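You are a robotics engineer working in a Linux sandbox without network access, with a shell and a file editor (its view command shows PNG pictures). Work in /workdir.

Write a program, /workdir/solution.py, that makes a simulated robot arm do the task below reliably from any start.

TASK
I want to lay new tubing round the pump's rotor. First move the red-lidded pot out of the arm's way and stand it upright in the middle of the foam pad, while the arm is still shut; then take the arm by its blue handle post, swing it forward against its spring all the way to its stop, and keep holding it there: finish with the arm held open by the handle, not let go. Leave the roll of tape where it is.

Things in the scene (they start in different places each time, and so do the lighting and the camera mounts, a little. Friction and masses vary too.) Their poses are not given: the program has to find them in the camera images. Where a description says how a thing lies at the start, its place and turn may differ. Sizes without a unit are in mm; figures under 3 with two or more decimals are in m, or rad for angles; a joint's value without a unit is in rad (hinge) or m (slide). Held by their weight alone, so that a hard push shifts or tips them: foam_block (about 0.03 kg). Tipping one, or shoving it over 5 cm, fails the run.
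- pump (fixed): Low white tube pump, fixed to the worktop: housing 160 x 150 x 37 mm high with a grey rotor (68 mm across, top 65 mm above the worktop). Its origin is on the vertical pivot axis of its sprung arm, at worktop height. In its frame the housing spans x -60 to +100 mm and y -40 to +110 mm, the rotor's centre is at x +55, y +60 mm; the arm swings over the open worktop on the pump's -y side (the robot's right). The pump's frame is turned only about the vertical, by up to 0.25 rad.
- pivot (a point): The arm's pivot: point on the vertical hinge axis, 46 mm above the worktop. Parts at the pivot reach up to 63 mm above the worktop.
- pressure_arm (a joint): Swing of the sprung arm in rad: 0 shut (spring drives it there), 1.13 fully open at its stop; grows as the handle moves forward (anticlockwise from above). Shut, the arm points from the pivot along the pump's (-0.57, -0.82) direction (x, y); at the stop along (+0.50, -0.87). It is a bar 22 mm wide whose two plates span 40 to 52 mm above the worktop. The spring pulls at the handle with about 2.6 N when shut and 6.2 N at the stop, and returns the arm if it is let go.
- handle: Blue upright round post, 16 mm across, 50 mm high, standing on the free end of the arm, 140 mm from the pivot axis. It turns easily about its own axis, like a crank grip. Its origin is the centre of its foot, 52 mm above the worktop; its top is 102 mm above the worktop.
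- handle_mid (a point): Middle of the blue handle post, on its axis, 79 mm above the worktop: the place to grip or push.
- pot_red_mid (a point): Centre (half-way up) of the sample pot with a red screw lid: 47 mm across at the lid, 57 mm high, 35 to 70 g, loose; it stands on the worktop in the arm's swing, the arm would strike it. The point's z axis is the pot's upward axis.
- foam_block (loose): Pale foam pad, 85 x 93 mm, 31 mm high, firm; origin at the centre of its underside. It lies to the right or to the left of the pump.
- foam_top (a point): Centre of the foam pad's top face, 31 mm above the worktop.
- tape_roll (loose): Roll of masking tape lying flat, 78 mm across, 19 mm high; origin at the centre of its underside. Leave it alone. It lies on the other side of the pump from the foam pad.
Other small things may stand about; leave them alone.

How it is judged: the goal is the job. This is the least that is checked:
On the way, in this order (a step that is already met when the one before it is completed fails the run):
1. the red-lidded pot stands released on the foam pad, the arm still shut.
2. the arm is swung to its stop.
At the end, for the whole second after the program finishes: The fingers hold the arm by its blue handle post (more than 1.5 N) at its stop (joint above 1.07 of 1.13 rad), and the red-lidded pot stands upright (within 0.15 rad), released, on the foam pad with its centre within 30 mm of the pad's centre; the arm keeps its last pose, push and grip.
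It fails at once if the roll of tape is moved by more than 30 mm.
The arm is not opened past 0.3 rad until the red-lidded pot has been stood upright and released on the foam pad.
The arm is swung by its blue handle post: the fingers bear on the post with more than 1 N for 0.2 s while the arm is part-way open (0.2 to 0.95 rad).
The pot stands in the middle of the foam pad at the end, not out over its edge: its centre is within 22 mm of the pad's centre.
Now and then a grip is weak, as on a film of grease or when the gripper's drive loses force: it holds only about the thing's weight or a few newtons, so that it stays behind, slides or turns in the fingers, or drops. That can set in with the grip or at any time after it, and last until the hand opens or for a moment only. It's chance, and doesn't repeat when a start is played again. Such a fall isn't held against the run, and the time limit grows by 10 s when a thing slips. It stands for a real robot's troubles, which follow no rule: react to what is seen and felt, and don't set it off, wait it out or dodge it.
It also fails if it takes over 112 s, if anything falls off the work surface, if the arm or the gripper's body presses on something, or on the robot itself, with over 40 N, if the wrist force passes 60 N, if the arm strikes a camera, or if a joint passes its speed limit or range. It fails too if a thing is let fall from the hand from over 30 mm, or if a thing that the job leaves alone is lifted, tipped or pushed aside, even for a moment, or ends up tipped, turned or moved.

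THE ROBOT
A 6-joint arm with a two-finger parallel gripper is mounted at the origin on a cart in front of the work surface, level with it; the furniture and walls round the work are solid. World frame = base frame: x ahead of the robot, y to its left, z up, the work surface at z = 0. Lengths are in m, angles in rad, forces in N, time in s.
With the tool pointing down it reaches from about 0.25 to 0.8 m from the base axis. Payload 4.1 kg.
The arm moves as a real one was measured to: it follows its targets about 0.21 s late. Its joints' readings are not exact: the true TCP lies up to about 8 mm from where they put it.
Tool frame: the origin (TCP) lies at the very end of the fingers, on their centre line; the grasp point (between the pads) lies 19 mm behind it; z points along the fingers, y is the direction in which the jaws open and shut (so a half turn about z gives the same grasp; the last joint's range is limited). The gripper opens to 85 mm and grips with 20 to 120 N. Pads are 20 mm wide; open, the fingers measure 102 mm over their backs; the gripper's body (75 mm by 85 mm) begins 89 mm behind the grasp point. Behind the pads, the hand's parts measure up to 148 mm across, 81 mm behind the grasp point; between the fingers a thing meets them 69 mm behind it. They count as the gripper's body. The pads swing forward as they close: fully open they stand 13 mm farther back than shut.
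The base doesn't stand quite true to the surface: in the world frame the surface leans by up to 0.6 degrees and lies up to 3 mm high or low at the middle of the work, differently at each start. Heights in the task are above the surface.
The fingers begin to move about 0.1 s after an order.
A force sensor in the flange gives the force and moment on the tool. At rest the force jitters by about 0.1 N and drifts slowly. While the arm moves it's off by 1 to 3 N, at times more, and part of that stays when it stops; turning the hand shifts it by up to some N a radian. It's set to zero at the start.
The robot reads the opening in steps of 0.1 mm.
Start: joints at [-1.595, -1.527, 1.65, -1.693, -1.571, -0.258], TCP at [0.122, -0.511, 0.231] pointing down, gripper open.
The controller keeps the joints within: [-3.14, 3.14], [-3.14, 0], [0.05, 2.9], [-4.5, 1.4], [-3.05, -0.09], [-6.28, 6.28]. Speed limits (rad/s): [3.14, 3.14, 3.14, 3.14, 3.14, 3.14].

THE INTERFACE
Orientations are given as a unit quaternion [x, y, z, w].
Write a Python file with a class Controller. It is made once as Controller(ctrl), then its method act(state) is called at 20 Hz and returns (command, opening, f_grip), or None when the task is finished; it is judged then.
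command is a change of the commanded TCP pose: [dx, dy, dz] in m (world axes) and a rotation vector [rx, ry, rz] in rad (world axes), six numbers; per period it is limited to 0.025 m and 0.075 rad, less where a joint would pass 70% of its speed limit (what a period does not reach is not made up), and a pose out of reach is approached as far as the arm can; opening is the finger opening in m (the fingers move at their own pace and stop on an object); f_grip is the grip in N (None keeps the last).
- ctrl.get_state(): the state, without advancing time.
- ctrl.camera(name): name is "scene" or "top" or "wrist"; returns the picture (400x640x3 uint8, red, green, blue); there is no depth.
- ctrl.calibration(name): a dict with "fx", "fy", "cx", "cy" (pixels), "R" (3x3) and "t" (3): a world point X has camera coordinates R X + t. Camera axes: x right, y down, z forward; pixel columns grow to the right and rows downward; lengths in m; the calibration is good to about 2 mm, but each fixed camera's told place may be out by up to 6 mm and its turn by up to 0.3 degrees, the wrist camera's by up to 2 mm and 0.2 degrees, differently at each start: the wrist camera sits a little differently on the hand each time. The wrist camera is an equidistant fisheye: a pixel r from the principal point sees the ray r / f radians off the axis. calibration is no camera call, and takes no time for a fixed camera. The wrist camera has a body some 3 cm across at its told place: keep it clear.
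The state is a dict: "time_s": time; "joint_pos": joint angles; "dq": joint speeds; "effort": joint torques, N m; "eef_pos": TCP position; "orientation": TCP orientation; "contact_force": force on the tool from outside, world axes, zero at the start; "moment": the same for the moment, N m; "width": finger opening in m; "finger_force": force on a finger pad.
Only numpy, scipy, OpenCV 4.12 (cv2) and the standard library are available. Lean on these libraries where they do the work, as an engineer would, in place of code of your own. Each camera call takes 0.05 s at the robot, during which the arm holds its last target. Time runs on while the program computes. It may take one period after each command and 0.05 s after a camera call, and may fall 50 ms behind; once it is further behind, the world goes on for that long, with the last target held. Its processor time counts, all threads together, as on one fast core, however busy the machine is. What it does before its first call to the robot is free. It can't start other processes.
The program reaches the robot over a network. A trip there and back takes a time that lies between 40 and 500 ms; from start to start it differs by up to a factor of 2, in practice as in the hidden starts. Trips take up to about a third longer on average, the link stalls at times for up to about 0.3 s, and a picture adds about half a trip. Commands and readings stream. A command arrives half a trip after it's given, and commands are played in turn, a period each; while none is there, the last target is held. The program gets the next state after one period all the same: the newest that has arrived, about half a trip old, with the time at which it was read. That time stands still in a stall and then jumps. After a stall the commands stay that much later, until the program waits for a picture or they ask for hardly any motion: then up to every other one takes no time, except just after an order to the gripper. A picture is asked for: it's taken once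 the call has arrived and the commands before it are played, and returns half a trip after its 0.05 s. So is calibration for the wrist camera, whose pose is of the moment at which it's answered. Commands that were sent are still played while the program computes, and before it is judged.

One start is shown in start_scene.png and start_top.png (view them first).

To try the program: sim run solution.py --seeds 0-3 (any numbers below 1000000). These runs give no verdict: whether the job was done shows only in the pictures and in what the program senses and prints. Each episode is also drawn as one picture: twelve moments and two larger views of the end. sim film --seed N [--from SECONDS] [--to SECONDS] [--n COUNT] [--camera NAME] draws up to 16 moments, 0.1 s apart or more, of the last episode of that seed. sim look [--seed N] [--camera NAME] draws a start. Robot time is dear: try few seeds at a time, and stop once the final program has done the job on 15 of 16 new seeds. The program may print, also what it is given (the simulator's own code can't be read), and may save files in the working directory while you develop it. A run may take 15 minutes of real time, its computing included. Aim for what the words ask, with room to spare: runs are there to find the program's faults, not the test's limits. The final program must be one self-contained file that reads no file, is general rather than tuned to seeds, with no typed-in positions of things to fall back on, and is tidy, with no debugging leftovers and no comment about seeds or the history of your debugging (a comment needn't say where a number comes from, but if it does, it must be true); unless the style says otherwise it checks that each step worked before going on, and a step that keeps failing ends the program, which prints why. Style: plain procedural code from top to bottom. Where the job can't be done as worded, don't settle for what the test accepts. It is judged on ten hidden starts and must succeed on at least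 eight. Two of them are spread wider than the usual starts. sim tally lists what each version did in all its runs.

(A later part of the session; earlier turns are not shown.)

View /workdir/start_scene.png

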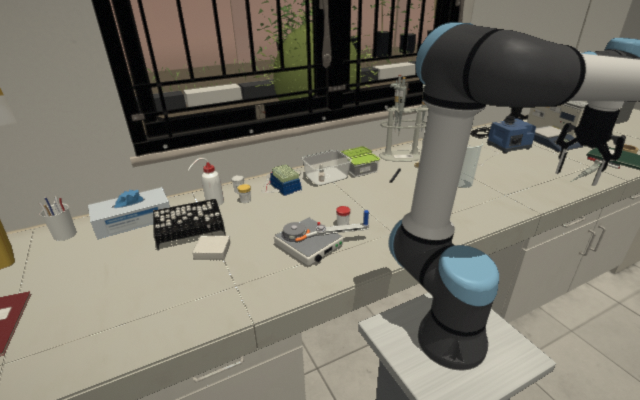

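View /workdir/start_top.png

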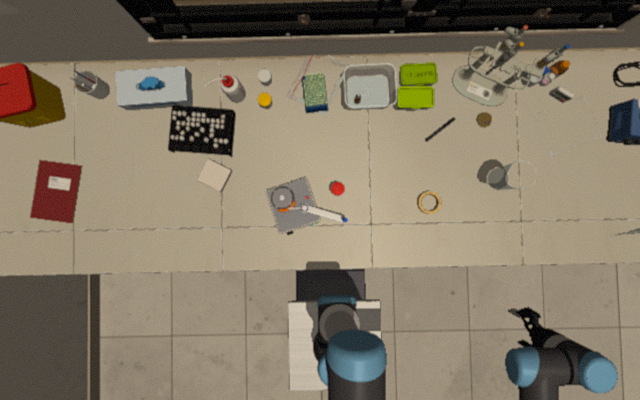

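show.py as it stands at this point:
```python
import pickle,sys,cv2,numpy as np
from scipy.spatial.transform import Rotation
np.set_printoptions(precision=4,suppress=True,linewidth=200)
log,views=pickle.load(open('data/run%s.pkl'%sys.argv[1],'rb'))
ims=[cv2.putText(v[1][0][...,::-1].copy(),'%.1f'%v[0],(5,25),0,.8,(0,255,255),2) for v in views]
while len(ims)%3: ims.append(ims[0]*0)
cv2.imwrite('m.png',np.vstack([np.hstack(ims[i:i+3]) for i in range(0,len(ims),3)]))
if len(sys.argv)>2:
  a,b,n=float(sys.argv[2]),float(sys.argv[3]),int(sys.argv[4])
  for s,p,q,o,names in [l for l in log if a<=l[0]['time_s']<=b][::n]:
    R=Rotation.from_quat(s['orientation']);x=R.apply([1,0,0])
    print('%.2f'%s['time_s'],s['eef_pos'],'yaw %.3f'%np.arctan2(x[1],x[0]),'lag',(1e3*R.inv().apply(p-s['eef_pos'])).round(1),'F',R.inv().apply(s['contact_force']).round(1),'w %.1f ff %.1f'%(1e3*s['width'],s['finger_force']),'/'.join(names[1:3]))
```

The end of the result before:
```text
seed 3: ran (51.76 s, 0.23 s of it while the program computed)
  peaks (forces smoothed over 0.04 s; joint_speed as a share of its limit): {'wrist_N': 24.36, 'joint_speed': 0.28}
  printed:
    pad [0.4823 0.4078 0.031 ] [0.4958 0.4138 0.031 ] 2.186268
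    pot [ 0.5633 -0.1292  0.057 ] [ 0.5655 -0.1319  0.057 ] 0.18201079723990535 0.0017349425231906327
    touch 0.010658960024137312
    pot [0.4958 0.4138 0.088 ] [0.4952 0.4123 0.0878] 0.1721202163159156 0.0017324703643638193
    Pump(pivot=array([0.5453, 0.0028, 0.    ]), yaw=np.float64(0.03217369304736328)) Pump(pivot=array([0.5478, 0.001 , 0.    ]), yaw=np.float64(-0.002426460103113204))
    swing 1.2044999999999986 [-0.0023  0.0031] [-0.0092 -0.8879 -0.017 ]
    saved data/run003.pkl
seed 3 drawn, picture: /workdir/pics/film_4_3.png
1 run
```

```bash
cd /workdir; python3 show.py 003 15 52 4
```

View /workdir/m.png

View /workdir/pics/film_4_3.png

```text
15.22 [ 0.5657 -0.1321  0.0243] yaw -0.655 lag [-0.3  0.  -1.5] F [-1.3  0.5 -4. ] w 45.7 ff 31.2 move_pot/move
15.42 [ 0.5657 -0.1321  0.0244] yaw -0.655 lag [ -0.3   0.  -10.7] F [-1.3  0.3 -4.1] w 45.7 ff 31.2 move_pot/move
15.62 [ 0.5656 -0.132   0.0244] yaw -0.655 lag [ -0.2   0.  -14.6] F [-0.9 -0.1 -0.6] w 45.7 ff 30.9 move_pot/settle
15.82 [ 0.5654 -0.1319  0.0282] yaw -0.655 lag [  0.1  -0.  -10.8] F [-0.9  0.8  1.6] w 45.7 ff 30.9 move_pot/settle
16.02 [ 0.5655 -0.132   0.0355] yaw -0.654 lag [-0.  -0.  -3.5] F [-0.7  1.2  1.9] w 45.7 ff 30.9 move_pot/settle
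16.21 [ 0.5654 -0.1319  0.0383] yaw -0.654 lag [ 0.   0.  -1.6] F [-0.5  0.6  1.3] w 45.7 ff 30.9 move_pot/move
16.91 [ 0.5654 -0.1319  0.0389] yaw -0.655 lag [  0.1  -0.  -17.5] F [-0.6  0.2  1.4] w 45.7 ff 30.9 move_pot/move
17.12 [ 0.5654 -0.1319  0.039 ] yaw -0.655 lag [  0.1  -0.  -44.5] F [-0.6  0.9  1.5] w 45.7 ff 30.9 move_pot/move
17.29 [ 0.5653 -0.1319  0.0428] yaw -0.655 lag [  0.1  -0.  -64.3] F [-0.3  0.3  2.4] w 45.7 ff 30.9 move_pot/move
17.52 [ 0.5655 -0.1319  0.0638] yaw -0.654 lag [ -0.2  -0.2 -50.2] F [-1.2  0.7  2.4] w 45.7 ff 30.9 move_pot/move
17.72 [ 0.5657 -0.132   0.0868] yaw -0.655 lag [ -4.3  -4.  -27.2] F [-0.1 -0.3  0.5] w 45.7 ff 30.9 move_pot/move
17.93 [ 0.5657 -0.132   0.1066] yaw -0.654 lag [-12.9 -12.7  -7.4] F [-0.6 -0.3  0.9] w 45.7 ff 30.9 move_pot/move
18.12 [ 0.5653 -0.1306  0.1126] yaw -0.655 lag [-24.6 -24.8  -1.4] F [-0.4  1.1  1.1] w 45.7 ff 30.9 move_pot/move
18.30 [ 0.5645 -0.1249  0.1137] yaw -0.655 lag [-37.1 -37.4  -0.3] F [-0.4 -0.5  1.2] w 45.7 ff 30.9 move_pot/move
18.53 [ 0.5628 -0.1108  0.1139] yaw -0.655 lag [-46.9 -47.3  -0.1] F [0.1 0.  1. ] w 45.7 ff 30.9 move_pot/move
18.73 [ 0.5605 -0.0927  0.1139] yaw -0.655 lag [-56.5 -56.8  -0.1] F [0.  0.2 1.6] w 45.7 ff 30.9 move_pot/move
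18.93 [ 0.5577 -0.0701  0.1139] yaw -0.655 lag [-65.1 -65.4  -0. ] F [0.1 0.6 0.8] w 45.7 ff 30.9 move_pot/move
19.12 [ 0.5543 -0.0422  0.1139] yaw -0.655 lag [-71.5 -71.8  -0.1] F [-0.2  1.   1.6] w 45.7 ff 30.9 move_pot/move
19.32 [ 0.5503 -0.0106  0.1139] yaw -0.655 lag [-76.5 -76.6  -0. ] F [0.  0.9 1.1] w 45.7 ff 30.9 move_pot/move
19.52 [0.5459 0.0241 0.1139] yaw -0.655 lag [-79.8 -79.9  -0.1] F [1.6 0.2 1.3] w 45.7 ff 30.9 move_pot/move
19.71 [0.5417 0.0578 0.114 ] yaw -0.655 lag [-83.8 -83.9  -0. ] F [0.1 1.  1.3] w 45.7 ff 30.9 move_pot/move
19.93 [0.5364 0.0993 0.1139] yaw -0.655 lag [-81.9 -81.9  -0.1] F [-0.8  2.   0.4] w 45.7 ff 30.9 move_pot/move
20.12 [0.5315 0.1384 0.114 ] yaw -0.655 lag [-80.7 -80.6  -0. ] F [-0.4  0.9  1.9] w 45.7 ff 30.9 move_pot/move
20.31 [0.5269 0.1743 0.114 ] yaw -0.654 lag [-80.2 -80.1  -0. ] F [-2.1  1.2  1.9] w 45.7 ff 30.9 move_pot/move
20.53 [0.5213 0.2176 0.1139] yaw -0.654 lag [-72.4 -72.3  -0.1] F [0.3 0.7 0.3] w 45.7 ff 30.9 move_pot/move
20.73 [0.5166 0.2546 0.114 ] yaw -0.654 lag [-66.6 -66.5   0. ] F [-1.4  2.1  1.5] w 45.7 ff 30.9 move_pot/move
20.93 [0.5121 0.2895 0.114 ] yaw -0.654 lag [-59.2 -59.1  -0. ] F [ 0.1 -0.2 -0.3] w 45.7 ff 30.9 move_pot/move
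21.12 [0.5081 0.3202 0.114 ] yaw -0.654 lag [-51.2 -51.2  -0. ] F [-0.5 -0.1  1. ] w 45.7 ff 30.9 move_pot/move
21.32 [0.5044 0.3486 0.114 ] yaw -0.654 lag [-40.7 -40.7  -0. ] F [-0.9 -0.1  2.2] w 45.7 ff 30.9 move_pot/move
21.52 [0.5012 0.3728 0.114 ] yaw -0.654 lag [-28.6 -28.6  -0. ] F [-0.5  0.9  1.2] w 45.7 ff 30.9 move_pot/move
21.71 [0.4989 0.3905 0.114 ] yaw -0.654 lag [-16.6 -16.7   2.4] F [-0.3 -0.1  0.4] w 45.7 ff 30.9 move_pot/move
21.93 [0.4969 0.4051 0.1139] yaw -0.654 lag [-6.2 -6.3 17.2] F [-1.   0.4  1. ] w 45.7 ff 30.9 move_pot/move
22.12 [0.496  0.4118 0.1138] yaw -0.654 lag [-1.4 -1.5 36.1] F [-0.1  0.9  1.4] w 45.7 ff 30.9 move_pot/move
22.33 [0.4959 0.4135 0.1084] yaw -0.654 lag [-0.2 -0.2 42.8] F [-2.2  0.5 -0.1] w 45.7 ff 30.9 move_pot/move
22.52 [0.4959 0.4138 0.0951] yaw -0.655 lag [-0.1  0.  30.2] F [-0.3  0.5  0.2] w 45.7 ff 30.9 move_pot/settle
22.73 [0.4958 0.4138 0.0774] yaw -0.654 lag [ 0.   0.  12.4] F [-0.1  0.1  0.7] w 45.7 ff 30.9 move_pot/settle
22.91 [0.4957 0.4138 0.068 ] yaw -0.655 lag [ 0.  -0.1  3. ] F [-0.7 -0.   0.9] w 45.7 ff 30.9 move_pot/settle
23.13 [0.4957 0.4138 0.0653] yaw -0.654 lag [ 0.  -0.1  0.3] F [-0.7  0.3  0.9] w 45.7 ff 30.9 move_pot/lower_until_touch
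23.86 [0.4958 0.4138 0.0649] yaw -0.655 lag [ 0.  -0.  -0.1] F [-0.6 -0.5  1.1] w 45.7 ff 30.9 move_pot/lower_until_touch
24.06 [0.4957 0.4138 0.0649] yaw -0.654 lag [ 0.  -0.1  0.7] F [-0.7  0.   1. ] w 45.7 ff 30.9 move_pot/lower_until_touch
24.26 [0.4958 0.4138 0.0649] yaw -0.655 lag [ 0.  -0.1  2.3] F [-0.5  0.1  0.8] w 45.7 ff 30.9 move_pot/lower_until_touch
24.45 [0.4958 0.4138 0.0649] yaw -0.654 lag [ 0.  -0.   3.1] F [-0.3  0.3  0.9] w 45.7 ff 30.9 move_pot/lower_until_touch
24.66 [0.4958 0.4138 0.0638] yaw -0.655 lag [ 0.  -0.1  3.2] F [-1.   0.2  0.5] w 45.7 ff 30.9 move_pot/lower_until_touch
24.86 [0.4957 0.4138 0.0624] yaw -0.654 lag [ 0.  -0.1  3. ] F [-0.8  0.   1.3] w 45.7 ff 30.9 move_pot/lower_until_touch
25.05 [0.4958 0.4138 0.0616] yaw -0.655 lag [ 0.  -0.   3.4] F [-1.1 -0.2  0.6] w 45.7 ff 30.9 move_pot/lower_until_touch
25.24 [0.4958 0.4138 0.0606] yaw -0.654 lag [ 0.  -0.   3.2] F [-1.  -0.3  0.9] w 45.7 ff 30.9 move_pot/lower_until_touch
25.44 [0.4958 0.4138 0.0594] yaw -0.655 lag [ 0.  -0.   3.2] F [-0.8  0.2  0.7] w 45.7 ff 30.9 move_pot/lower_until_touch
25.65 [0.4957 0.4138 0.0583] yaw -0.654 lag [ 0.  -0.1  3.3] F [-0.8  0.3  0.7] w 45.7 ff 30.9 move_pot/lower_until_touch
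25.85 [0.4958 0.4138 0.0572] yaw -0.655 lag [ 0.  -0.1  3.4] F [-0.2  0.5  0.5] w 45.7 ff 30.9 move_pot/lower_until_touch
26.04 [0.4958 0.4138 0.056 ] yaw -0.655 lag [ 0.  -0.1  3. ] F [-0.6  0.4  1.1] w 45.7 ff 30.9 move_pot/lower_until_touch
26.24 [0.496  0.4139 0.0555] yaw -0.654 lag [-0.1  0.2 -0.1] F [-1.7  3.1 -7.9] w 45.7 ff 31.6 move_pot/set_fingers
26.45 [0.4964 0.4141 0.0553] yaw -0.655 lag [-0.3  0.6 -0.4] F [ -2.    4.8 -18.5] w 45.7 ff 32.5 move_pot/set_fingers
26.62 [0.4965 0.4141 0.0554] yaw -0.654 lag [-0.4  0.7 -0.3] F [ -1.2   2.3 -12.6] w 45.7 ff 32.0 move_pot/set_fingers
26.86 [0.4958 0.4138 0.0554] yaw -0.655 lag [-0.  -0.  -0.3] F [-0.7  0.7  0.3] w 77.9 ff 0.0 move_pot/set_fingers
27.05 [0.4958 0.4138 0.0556] yaw -0.655 lag [ 0.  -0.  -0.1] F [-0.5  0.3  0.2] w 85.0 ff 0.0 move_pot/set_fingers
27.24 [0.4958 0.4138 0.0556] yaw -0.655 lag [  0.   -0.  -16.3] F [-0.4  0.6  0.3] w 85.0 ff 0.0 move_pot/move
27.46 [0.4958 0.4138 0.0556] yaw -0.655 lag [  0.    0.  -52.2] F [-0.5  0.6  0.7] w 85.0 ff 0.0 move_pot/move
27.66 [0.4957 0.4137 0.0585] yaw -0.655 lag [  0.1  -0.1 -85.2] F [-0.4  1.   1.1] w 85.0 ff 0.0 move_pot/move
27.86 [0.4958 0.4138 0.0784] yaw -0.654 lag [ -0.    0.1 -81.6] F [-0.5  0.3  1.4] w 85.0 ff 0.0 move_pot/move
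28.05 [0.4962 0.414  0.1108] yaw -0.655 lag [-24.9   3.8 -51.6] F [-0.9  0.6  0.6] w 85.0 ff 0.0 measure_pot/look_down_on
28.25 [0.4962 0.4141 0.1427] yaw -0.654 lag [-67.5   9.8 -23.9] F [0.1 0.8 1.2] w 85.0 ff 0.0 measure_pot/look_down_on
28.45 [0.4924 0.416  0.1571] yaw -0.655 lag [-78.4  11.1 -10.9] F [ 0.4 -0.6  1. ] w 85.0 ff 0.0 measure_pot/look_down_on
28.65 [0.4685 0.4296 0.1624] yaw -0.655 lag [-51.1   7.4  -5.6] F [0.4 1.2 1.6] w 85.0 ff 0.0 measure_pot/look_down_on
28.82 [0.4412 0.4453 0.166 ] yaw -0.654 lag [-19.9   3.2  -2. ] F [-1.8  0.3  1. ] w 85.0 ff 0.0 measure_pot/look_down_on
29.03 [0.4265 0.4533 0.1677] yaw -0.654 lag [-3.4  0.6 -0.3] F [-0.4  0.7  0.4] w 85.0 ff 0.0 measure_pot/look_down_on
29.77 [0.4234 0.4549 0.168 ] yaw -0.654 lag [1.2 1.1 0. ] F [-0.4  0.1  0.6] w 85.0 ff 0.0 open_arm/look_down_on
29.97 [0.4234 0.4549 0.168 ] yaw -0.654 lag [9.9 9.3 0.2] F [-0.2  0.1 -0.1] w 85.0 ff 0.0 open_arm/look_down_on
30.18 [0.4235 0.4547 0.168 ] yaw -0.655 lag [26.1 24.5  0.6] F [-0.4  0.   0.1] w 85.0 ff 0.0 open_arm/look_down_on
30.38 [0.4241 0.4508 0.1679] yaw -0.667 lag [46.4 42.4  1. ] F [-0.6 -0.   0.4] w 85.0 ff 0.0 open_arm/look_down_on
30.57 [0.4263 0.4377 0.1677] yaw -0.706 lag [66.9 56.7  1.4] F [-0.   0.3  0.3] w 85.0 ff 0.0 open_arm/look_down_on
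30.76 [0.4298 0.4172 0.1675] yaw -0.768 lag [88.3 66.   1.8] F [-0.2  0.6  0.5] w 85.0 ff 0.0 open_arm/look_down_on
30.97 [0.4352 0.3852 0.167 ] yaw -0.865 lag [106.5  64.9   2.1] F [-1.4  0.2 -0.1] w 85.0 ff 0.0 open_arm/look_down_on
31.13 [0.4405 0.3543 0.1665] yaw -0.958 lag [127.8  62.4   2.4] F [-0.7 -0.2 -0.9] w 85.0 ff 0.0 open_arm/look_down_on
31.35 [0.4482 0.3086 0.1658] yaw -1.096 lag [137.6  45.3   2.5] F [-0.2 -0.1  1.4] w 85.0 ff 0.0 open_arm/look_down_on
31.57 [0.4568 0.2567 0.1649] yaw -1.252 lag [138.1  22.6   2.4] F [ 0.6 -0.  -0.5] w 85.0 ff 0.0 open_arm/look_down_on
31.77 [0.4643 0.2108 0.1641] yaw -1.391 lag [137.7   3.3   2.3] F [ 1.9 -0.2  0.9] w 85.0 ff 0.0 open_arm/look_down_on
31.98 [0.4725 0.1608 0.1633] yaw -1.542 lag [125.6 -15.9   2.1] F [0.8 0.5 0.1] w 85.0 ff 0.0 open_arm/look_down_on
32.17 [0.4801 0.1145 0.1625] yaw -1.682 lag [108.7 -29.6   1.9] F [ 0.2  0.7 -0.2] w 85.0 ff 0.0 open_arm/look_down_on
32.36 [0.4864 0.0749 0.1619] yaw -1.802 lag [ 90.2 -36.6   1.6] F [ 0.8 -0.4  0.3] w 85.0 ff 0.0 open_arm/look_down_on
32.57 [0.4928 0.0348 0.1612] yaw -1.923 lag [ 62.5 -34.7   1.1] F [ 1.2 -1.7  0.9] w 85.0 ff 0.0 open_arm/look_down_on
32.77 [0.498  0.0019 0.1607] yaw -2.022 lag [ 34.3 -23.7   0.7] F [ 0.1 -0.7 -0.6] w 85.0 ff 0.0 open_arm/look_down_on
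32.97 [ 0.5015 -0.0205  0.1603] yaw -2.090 lag [ 14.9 -11.8   0.3] F [ 1.6 -1.1  0.7] w 85.0 ff 0.0 open_arm/look_down_on
33.17 [ 0.5036 -0.0342  0.1601] yaw -2.131 lag [ 3.9 -3.3  0.1] F [ 0.7 -0.6  0.8] w 85.0 ff 0.0 open_arm/look_down_on
33.36 [ 0.5042 -0.0383  0.16  ] yaw -2.143 lag [ 0.7 -0.7  0. ] F [ 1.  -1.1  0.1] w 85.0 ff 0.0 open_arm/look_down_on
34.10 [ 0.5044 -0.0393  0.16  ] yaw -2.146 lag [24.8 -3.8  8.4] F [ 0.5 -0.3  0.7] w 85.0 ff 0.0 open_arm/move
34.31 [ 0.5043 -0.0393  0.16  ] yaw -2.146 lag [ 67.5 -10.2  22.9] F [ 0.3 -0.6  0.9] w 85.0 ff 0.0 open_arm/move
34.50 [ 0.5017 -0.0455  0.1578] yaw -2.147 lag [ 75.9 -11.5  26.2] F [-0.6 -0.3 -0.1] w 85.0 ff 0.0 open_arm/move
34.70 [ 0.4897 -0.0728  0.1478] yaw -2.152 lag [46.4 -6.8 25.4] F [ 0.1 -1.1 -0. ] w 85.0 ff 0.0 open_arm/move
34.91 [ 0.4756 -0.1038  0.1363] yaw -2.159 lag [12.7 -1.7 30.7] F [ 0.7 -0.9 -0.5] w 85.0 ff 0.0 open_arm/move
35.08 [ 0.4712 -0.1129  0.1308] yaw -2.161 lag [ 2.8 -0.3 44.1] F [ 1.  -0.4 -0. ] w 85.0 ff 0.0 open_arm/move
35.31 [ 0.4702 -0.1151  0.1193] yaw -2.161 lag [ 0.4  0.1 47.9] F [ 0.9 -0.5 -0.9] w 85.0 ff 0.0 open_arm/move
35.50 [ 0.4701 -0.1154  0.1038] yaw -2.161 lag [ 0.1  0.2 38.8] F [ 1.3 -0.3  0.1] w 85.0 ff 0.0 open_arm/move
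35.70 [ 0.47   -0.1155  0.086 ] yaw -2.161 lag [ 0.   0.1 21. ] F [ 0.7 -1.5 -0.3] w 85.0 ff 0.0 open_arm/settle
35.89 [ 0.4699 -0.1154  0.0725] yaw -2.161 lag [ 0.  -0.   7.5] F [ 0.8 -0.8  0.4] w 85.0 ff 0.0 open_arm/settle
36.10 [ 0.4699 -0.1154  0.0663] yaw -2.161 lag [ 0.  -0.1  1.3] F [ 0.3 -0.8  0.3] w 85.0 ff 0.0 open_arm/settle
36.31 [ 0.4699 -0.1154  0.0652] yaw -2.161 lag [ 0.  -0.   0.2] F [ 0.7 -0.4  0.3] w 85.0 ff 0.0 open_arm/mean_force
36.51 [ 0.4699 -0.1154  0.065 ] yaw -2.161 lag [-0. -0.  0.] F [ 0.7 -0.3  0.1] w 85.0 ff 0.0 open_arm/mean_force
36.70 [ 0.4699 -0.1154  0.065 ] yaw -2.161 lag [-0. -0. -0.] F [ 0.7 -0.3  0.1] w 85.0 ff 0.0 open_arm/set_fingers
36.88 [ 0.4699 -0.1154  0.065 ] yaw -2.161 lag [ 0. -0.  0.] F [ 0.9 -0.7 -0.1] w 85.0 ff 0.0 open_arm/set_fingers
37.11 [ 0.4699 -0.1154  0.065 ] yaw -2.161 lag [-0. -0.  0.] F [ 0.9 -1.   0.2] w 67.8 ff 0.0 open_arm/set_fingers
37.31 [ 0.4699 -0.1154  0.065 ] yaw -2.161 lag [-0. -0.  0.] F [ 0.5 -0.7 -0.2] w 37.8 ff 0.0 open_arm/set_fingers
37.50 [ 0.47   -0.1154  0.0651] yaw -2.161 lag [-0.   0.1  0.1] F [ 0.8  1.7 -3.5] w 14.3 ff 32.1 open_arm/set_fingers
38.23 [ 0.4699 -0.1154  0.0651] yaw -2.161 lag [-0.1 -3.5  0.1] F [ 1.   1.6 -3.5] w 14.3 ff 32.0 open_arm/command
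38.40 [ 0.4699 -0.1154  0.0651] yaw -2.161 lag [ -0.4 -10.5   0.1] F [ 1.2  1.6 -3.2] w 14.3 ff 32.0 open_arm/command
38.62 [ 0.4703 -0.1157  0.0651] yaw -2.157 lag [ -1.  -16.9   0.1] F [ 1.3  1.6 -4.1] w 14.3 ff 32.0 open_arm/command
38.82 [ 0.474  -0.1179  0.0652] yaw -2.126 lag [ -1.3 -19.6   0.2] F [ 0.7  3.1 -3.8] w 14.3 ff 32.1 open_arm/command
39.02 [ 0.4793 -0.121   0.0652] yaw -2.082 lag [ -1.4 -20.5   0.2] F [-0.1  2.3 -4.8] w 14.3 ff 32.1 open_arm/command
39.23 [ 0.4856 -0.1241  0.0653] yaw -2.032 lag [ -1.2 -20.4   0.2] F [-2.   2.9 -5.3] w 14.3 ff 32.1 open_arm/command
39.43 [ 0.4923 -0.1271  0.0653] yaw -1.980 lag [ -1.1 -20.1   0.1] F [-1.5  2.4 -6.8] w 14.3 ff 32.2 open_arm/command
39.62 [ 0.4982 -0.1295  0.0654] yaw -1.934 lag [ -1.1 -20.7   0. ] F [-3.8  3.5 -7. ] w 14.3 ff 32.3 open_arm/command
39.83 [ 0.5051 -0.1318  0.0655] yaw -1.882 lag [ -1.  -20.4  -0.1] F [-4.8  4.1 -7.1] w 14.3 ff 32.3 open_arm/command
40.02 [ 0.5115 -0.1336  0.0656] yaw -1.834 lag [ -1.1 -20.7  -0.2] F [-4.4  4.3 -7.8] w 14.3 ff 32.3 open_arm/command
40.19 [ 0.5174 -0.1349  0.0657] yaw -1.791 lag [ -1.3 -21.6  -0.3] F [-5.7  4.9 -7.4] w 14.3 ff 32.3 open_arm/command
40.41 [ 0.5248 -0.1363  0.0659] yaw -1.736 lag [ -1.3 -21.   -0.3] F [-6.4  4.5 -6.8] w 14.3 ff 32.3 open_arm/command
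40.63 [ 0.5325 -0.1372  0.066 ] yaw -1.680 lag [ -1.3 -20.2  -0.3] F [-6.1  5.1 -5.9] w 14.3 ff 32.2 open_arm/command
40.83 [ 0.5391 -0.1376  0.0662] yaw -1.632 lag [ -1.4 -20.4  -0.2] F [-6.   4.3 -5.8] w 14.3 ff 32.2 open_arm/command
41.03 [ 0.5463 -0.1377  0.0663] yaw -1.580 lag [ -1.4 -20.2  -0.2] F [-5.4  5.  -5.3] w 14.3 ff 32.1 open_arm/command
41.23 [ 0.5532 -0.1375  0.0664] yaw -1.530 lag [ -1.4 -20.2  -0.2] F [-4.9  4.7 -5.7] w 14.3 ff 32.1 open_arm/command
41.42 [ 0.5598 -0.137   0.0665] yaw -1.482 lag [ -1.4 -20.5  -0.2] F [-3.2  5.8 -4.4] w 14.3 ff 32.1 open_arm/command
41.62 [ 0.5664 -0.1362  0.0666] yaw -1.435 lag [ -1.5 -20.8  -0.1] F [-4.5  5.3 -6. ] w 14.3 ff 32.1 open_arm/command
41.83 [ 0.5734 -0.1349  0.0667] yaw -1.383 lag [ -1.4 -20.5  -0.1] F [-3.8  5.6 -5.6] w 14.3 ff 32.2 open_arm/command
42.02 [ 0.5802 -0.1334  0.0669] yaw -1.333 lag [ -1.5 -20.5  -0.1] F [-4.   5.4 -5.6] w 14.3 ff 32.2 open_arm/command
42.23 [ 0.5868 -0.1316  0.067 ] yaw -1.283 lag [ -1.3 -18.8  -0.1] F [-3.5  6.1 -5. ] w 14.3 ff 32.2 open_arm/command
42.42 [ 0.5931 -0.1295  0.0671] yaw -1.235 lag [ -0.6 -12.2  -0.1] F [-4.3  6.2 -6.5] w 14.3 ff 32.2 open_arm/command
42.63 [ 0.6    -0.1269  0.0672] yaw -1.181 lag [-0.2 -4.8 -0.1] F [-4.7  6.8 -6.8] w 14.3 ff 32.2 open_arm/command
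42.83 [ 0.6034 -0.1254  0.0673] yaw -1.155 lag [-0.1 -2.  -0.2] F [-3.5  6.5 -5.4] w 14.3 ff 32.2 open_arm/command
43.01 [ 0.6039 -0.1252  0.0673] yaw -1.150 lag [-0.1 -2.5 -0.1] F [-3.1  6.8 -4. ] w 14.3 ff 32.1 open_arm/command
43.19 [ 0.6041 -0.125   0.0674] yaw -1.148 lag [-0.1 -3.1 -0.1] F [-2.1  6.7 -3.2] w 14.3 ff 32.0 open_arm/command
43.43 [ 0.6049 -0.1247  0.0674] yaw -1.141 lag [-0.1 -3.1 -0. ] F [-1.8  6.7 -1.9] w 14.3 ff 31.9 open_arm/command
43.61 [ 0.6057 -0.1243  0.0675] yaw -1.134 lag [-0.  -3.3 -0. ] F [-1.6  6.5 -2.2] w 14.3 ff 31.8 open_arm/command
43.83 [ 0.6065 -0.1239  0.0674] yaw -1.128 lag [-0.  -3.2 -0.1] F [-1.7  7.2 -1.9] w 14.3 ff 31.8 open_arm/command
44.01 [ 0.6072 -0.1236  0.0675] yaw -1.122 lag [-0.1 -3.2  0. ] F [-2.1  6.6 -2.3] w 14.3 ff 31.8 open_arm/command
44.23 [ 0.6082 -0.1231  0.0675] yaw -1.114 lag [-0.1 -3.2  0. ] F [-2.3  6.7 -2.3] w 14.3 ff 31.8 open_arm/command
44.42 [ 0.6089 -0.1228  0.0675] yaw -1.108 lag [-0.1 -3.3  0. ] F [-2.   6.5 -2.4] w 14.3 ff 31.8 open_arm/command
44.62 [ 0.6098 -0.1223  0.0675] yaw -1.102 lag [-0.1 -3.2  0. ] F [-2.7  6.  -2.5] w 14.3 ff 31.9 open_arm/command
44.83 [ 0.6106 -0.1219  0.0675] yaw -1.095 lag [-0.  -3.1  0. ] F [-2.   6.6 -2.7] w 14.3 ff 31.9 open_arm/command
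45.03 [ 0.6114 -0.1215  0.0675] yaw -1.089 lag [-0.1 -3.   0. ] F [-2.7  6.7 -3.1] w 14.3 ff 31.9 open_arm/command
45.23 [ 0.6121 -0.1211  0.0675] yaw -1.083 lag [-0.1 -3.   0.1] F [-2.   6.9 -2.7] w 14.3 ff 31.9 open_arm/command
45.43 [ 0.613  -0.1207  0.0676] yaw -1.075 lag [-0.1 -3.1  0.1] F [-2.7  6.8 -2.9] w 14.3 ff 31.9 open_arm/command
45.63 [ 0.6138 -0.1202  0.0675] yaw -1.069 lag [-0.1 -3.1  0.1] F [-2.6  6.9 -3.2] w 14.3 ff 31.9 open_arm/command
45.83 [ 0.6145 -0.1199  0.0676] yaw -1.063 lag [-0.1 -3.1  0.1] F [-2.6  6.5 -3.7] w 14.3 ff 32.0 open_arm/command
46.02 [ 0.6153 -0.1194  0.0676] yaw -1.056 lag [-0.1 -3.2  0.1] F [-2.5  6.8 -3.5] w 14.3 ff 32.0 open_arm/command
46.23 [ 0.6161 -0.119   0.0676] yaw -1.050 lag [-0.1 -3.2  0.1] F [-2.3  6.9 -3.5] w 14.3 ff 32.0 open_arm/command
46.39 [ 0.6167 -0.1186  0.0676] yaw -1.045 lag [-0.1 -3.   0.1] F [-3.   6.8 -3.9] w 14.3 ff 32.0 open_arm/command
46.62 [ 0.6176 -0.1181  0.0676] yaw -1.037 lag [-0.1 -3.   0.1] F [-2.2  7.  -3.9] w 14.3 ff 32.0 open_arm/command
46.83 [ 0.6184 -0.1176  0.0676] yaw -1.031 lag [-0.1 -3.3  0.1] F [-2.6  6.7 -3.9] w 14.3 ff 32.0 open_arm/command
47.02 [ 0.619  -0.1173  0.0676] yaw -1.025 lag [-0.1 -3.1  0.1] F [-2.9  6.9 -4.1] w 14.3 ff 32.0 open_arm/command
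47.23 [ 0.6199 -0.1167  0.0676] yaw -1.017 lag [-0.1 -2.8  0.1] F [-2.8  7.2 -4.1] w 14.3 ff 32.0 open_arm/command
47.42 [ 0.6207 -0.1162  0.0676] yaw -1.011 lag [-0.1 -3.1  0.1] F [-3.2  7.3 -4.3] w 14.3 ff 32.0 open_arm/command
47.62 [ 0.6213 -0.1159  0.0677] yaw -1.006 lag [-0.1 -3.1  0.2] F [-2.5  7.5 -3.8] w 14.3 ff 32.0 open_arm/command
47.81 [ 0.6218 -0.1155  0.0677] yaw -1.000 lag [-0.1 -3.1  0.1] F [-3.2  9.9 -5.2] w 14.3 ff 32.2 open_arm/command
48.03 [ 0.6223 -0.1153  0.0676] yaw -0.993 lag [-0.2 -3.1 -0.1] F [-4.2 14.5 -7.4] w 14.3 ff 32.4 open_arm/command
48.20 [ 0.6226 -0.1151  0.0676] yaw -0.988 lag [-0.3 -3.  -0.4] F [-5.2 17.9 -8.7] w 14.3 ff 32.6 open_arm/command
48.42 [ 0.6229 -0.1149  0.0676] yaw -0.983 lag [-0.3 -2.7 -0.4] F [-5.8 20.5 -9.3] w 14.3 ff 32.7 open_arm/pause
48.62 [ 0.6231 -0.1148  0.0676] yaw -0.979 lag [-0.3 -2.5 -0.3] F [-5.9 22.8 -8.6] w 14.3 ff 32.7 open_arm/pause
48.83 [ 0.6232 -0.1147  0.0677] yaw -0.978 lag [-0.3 -2.4 -0.3] F [-4.6 23.1 -7.3] w 14.3 ff 32.5 open_arm/pause
49.02 [ 0.6232 -0.1147  0.0677] yaw -0.978 lag [-0.3 -2.3 -0.3] F [-4.9 23.2 -7.2] w 14.3 ff 32.5 open_arm/pause
49.23 [ 0.6232 -0.1147  0.0677] yaw -0.977 lag [-0.2 -2.3 -0.3] F [-4.8 23.  -6.9] w 14.3 ff 32.5 open_arm/pause
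49.42 [ 0.6232 -0.1147  0.0677] yaw -0.977 lag [-0.2 -2.4 -0.3] F [-4.6 23.4 -7. ] w 14.3 ff 32.5 open_arm/pause
49.62 [ 0.6232 -0.1147  0.0677] yaw -0.977 lag [-0.2 -2.3 -0.3] F [-4.8 23.2 -6.9] w 14.3 ff 32.5 open_arm/pause
```

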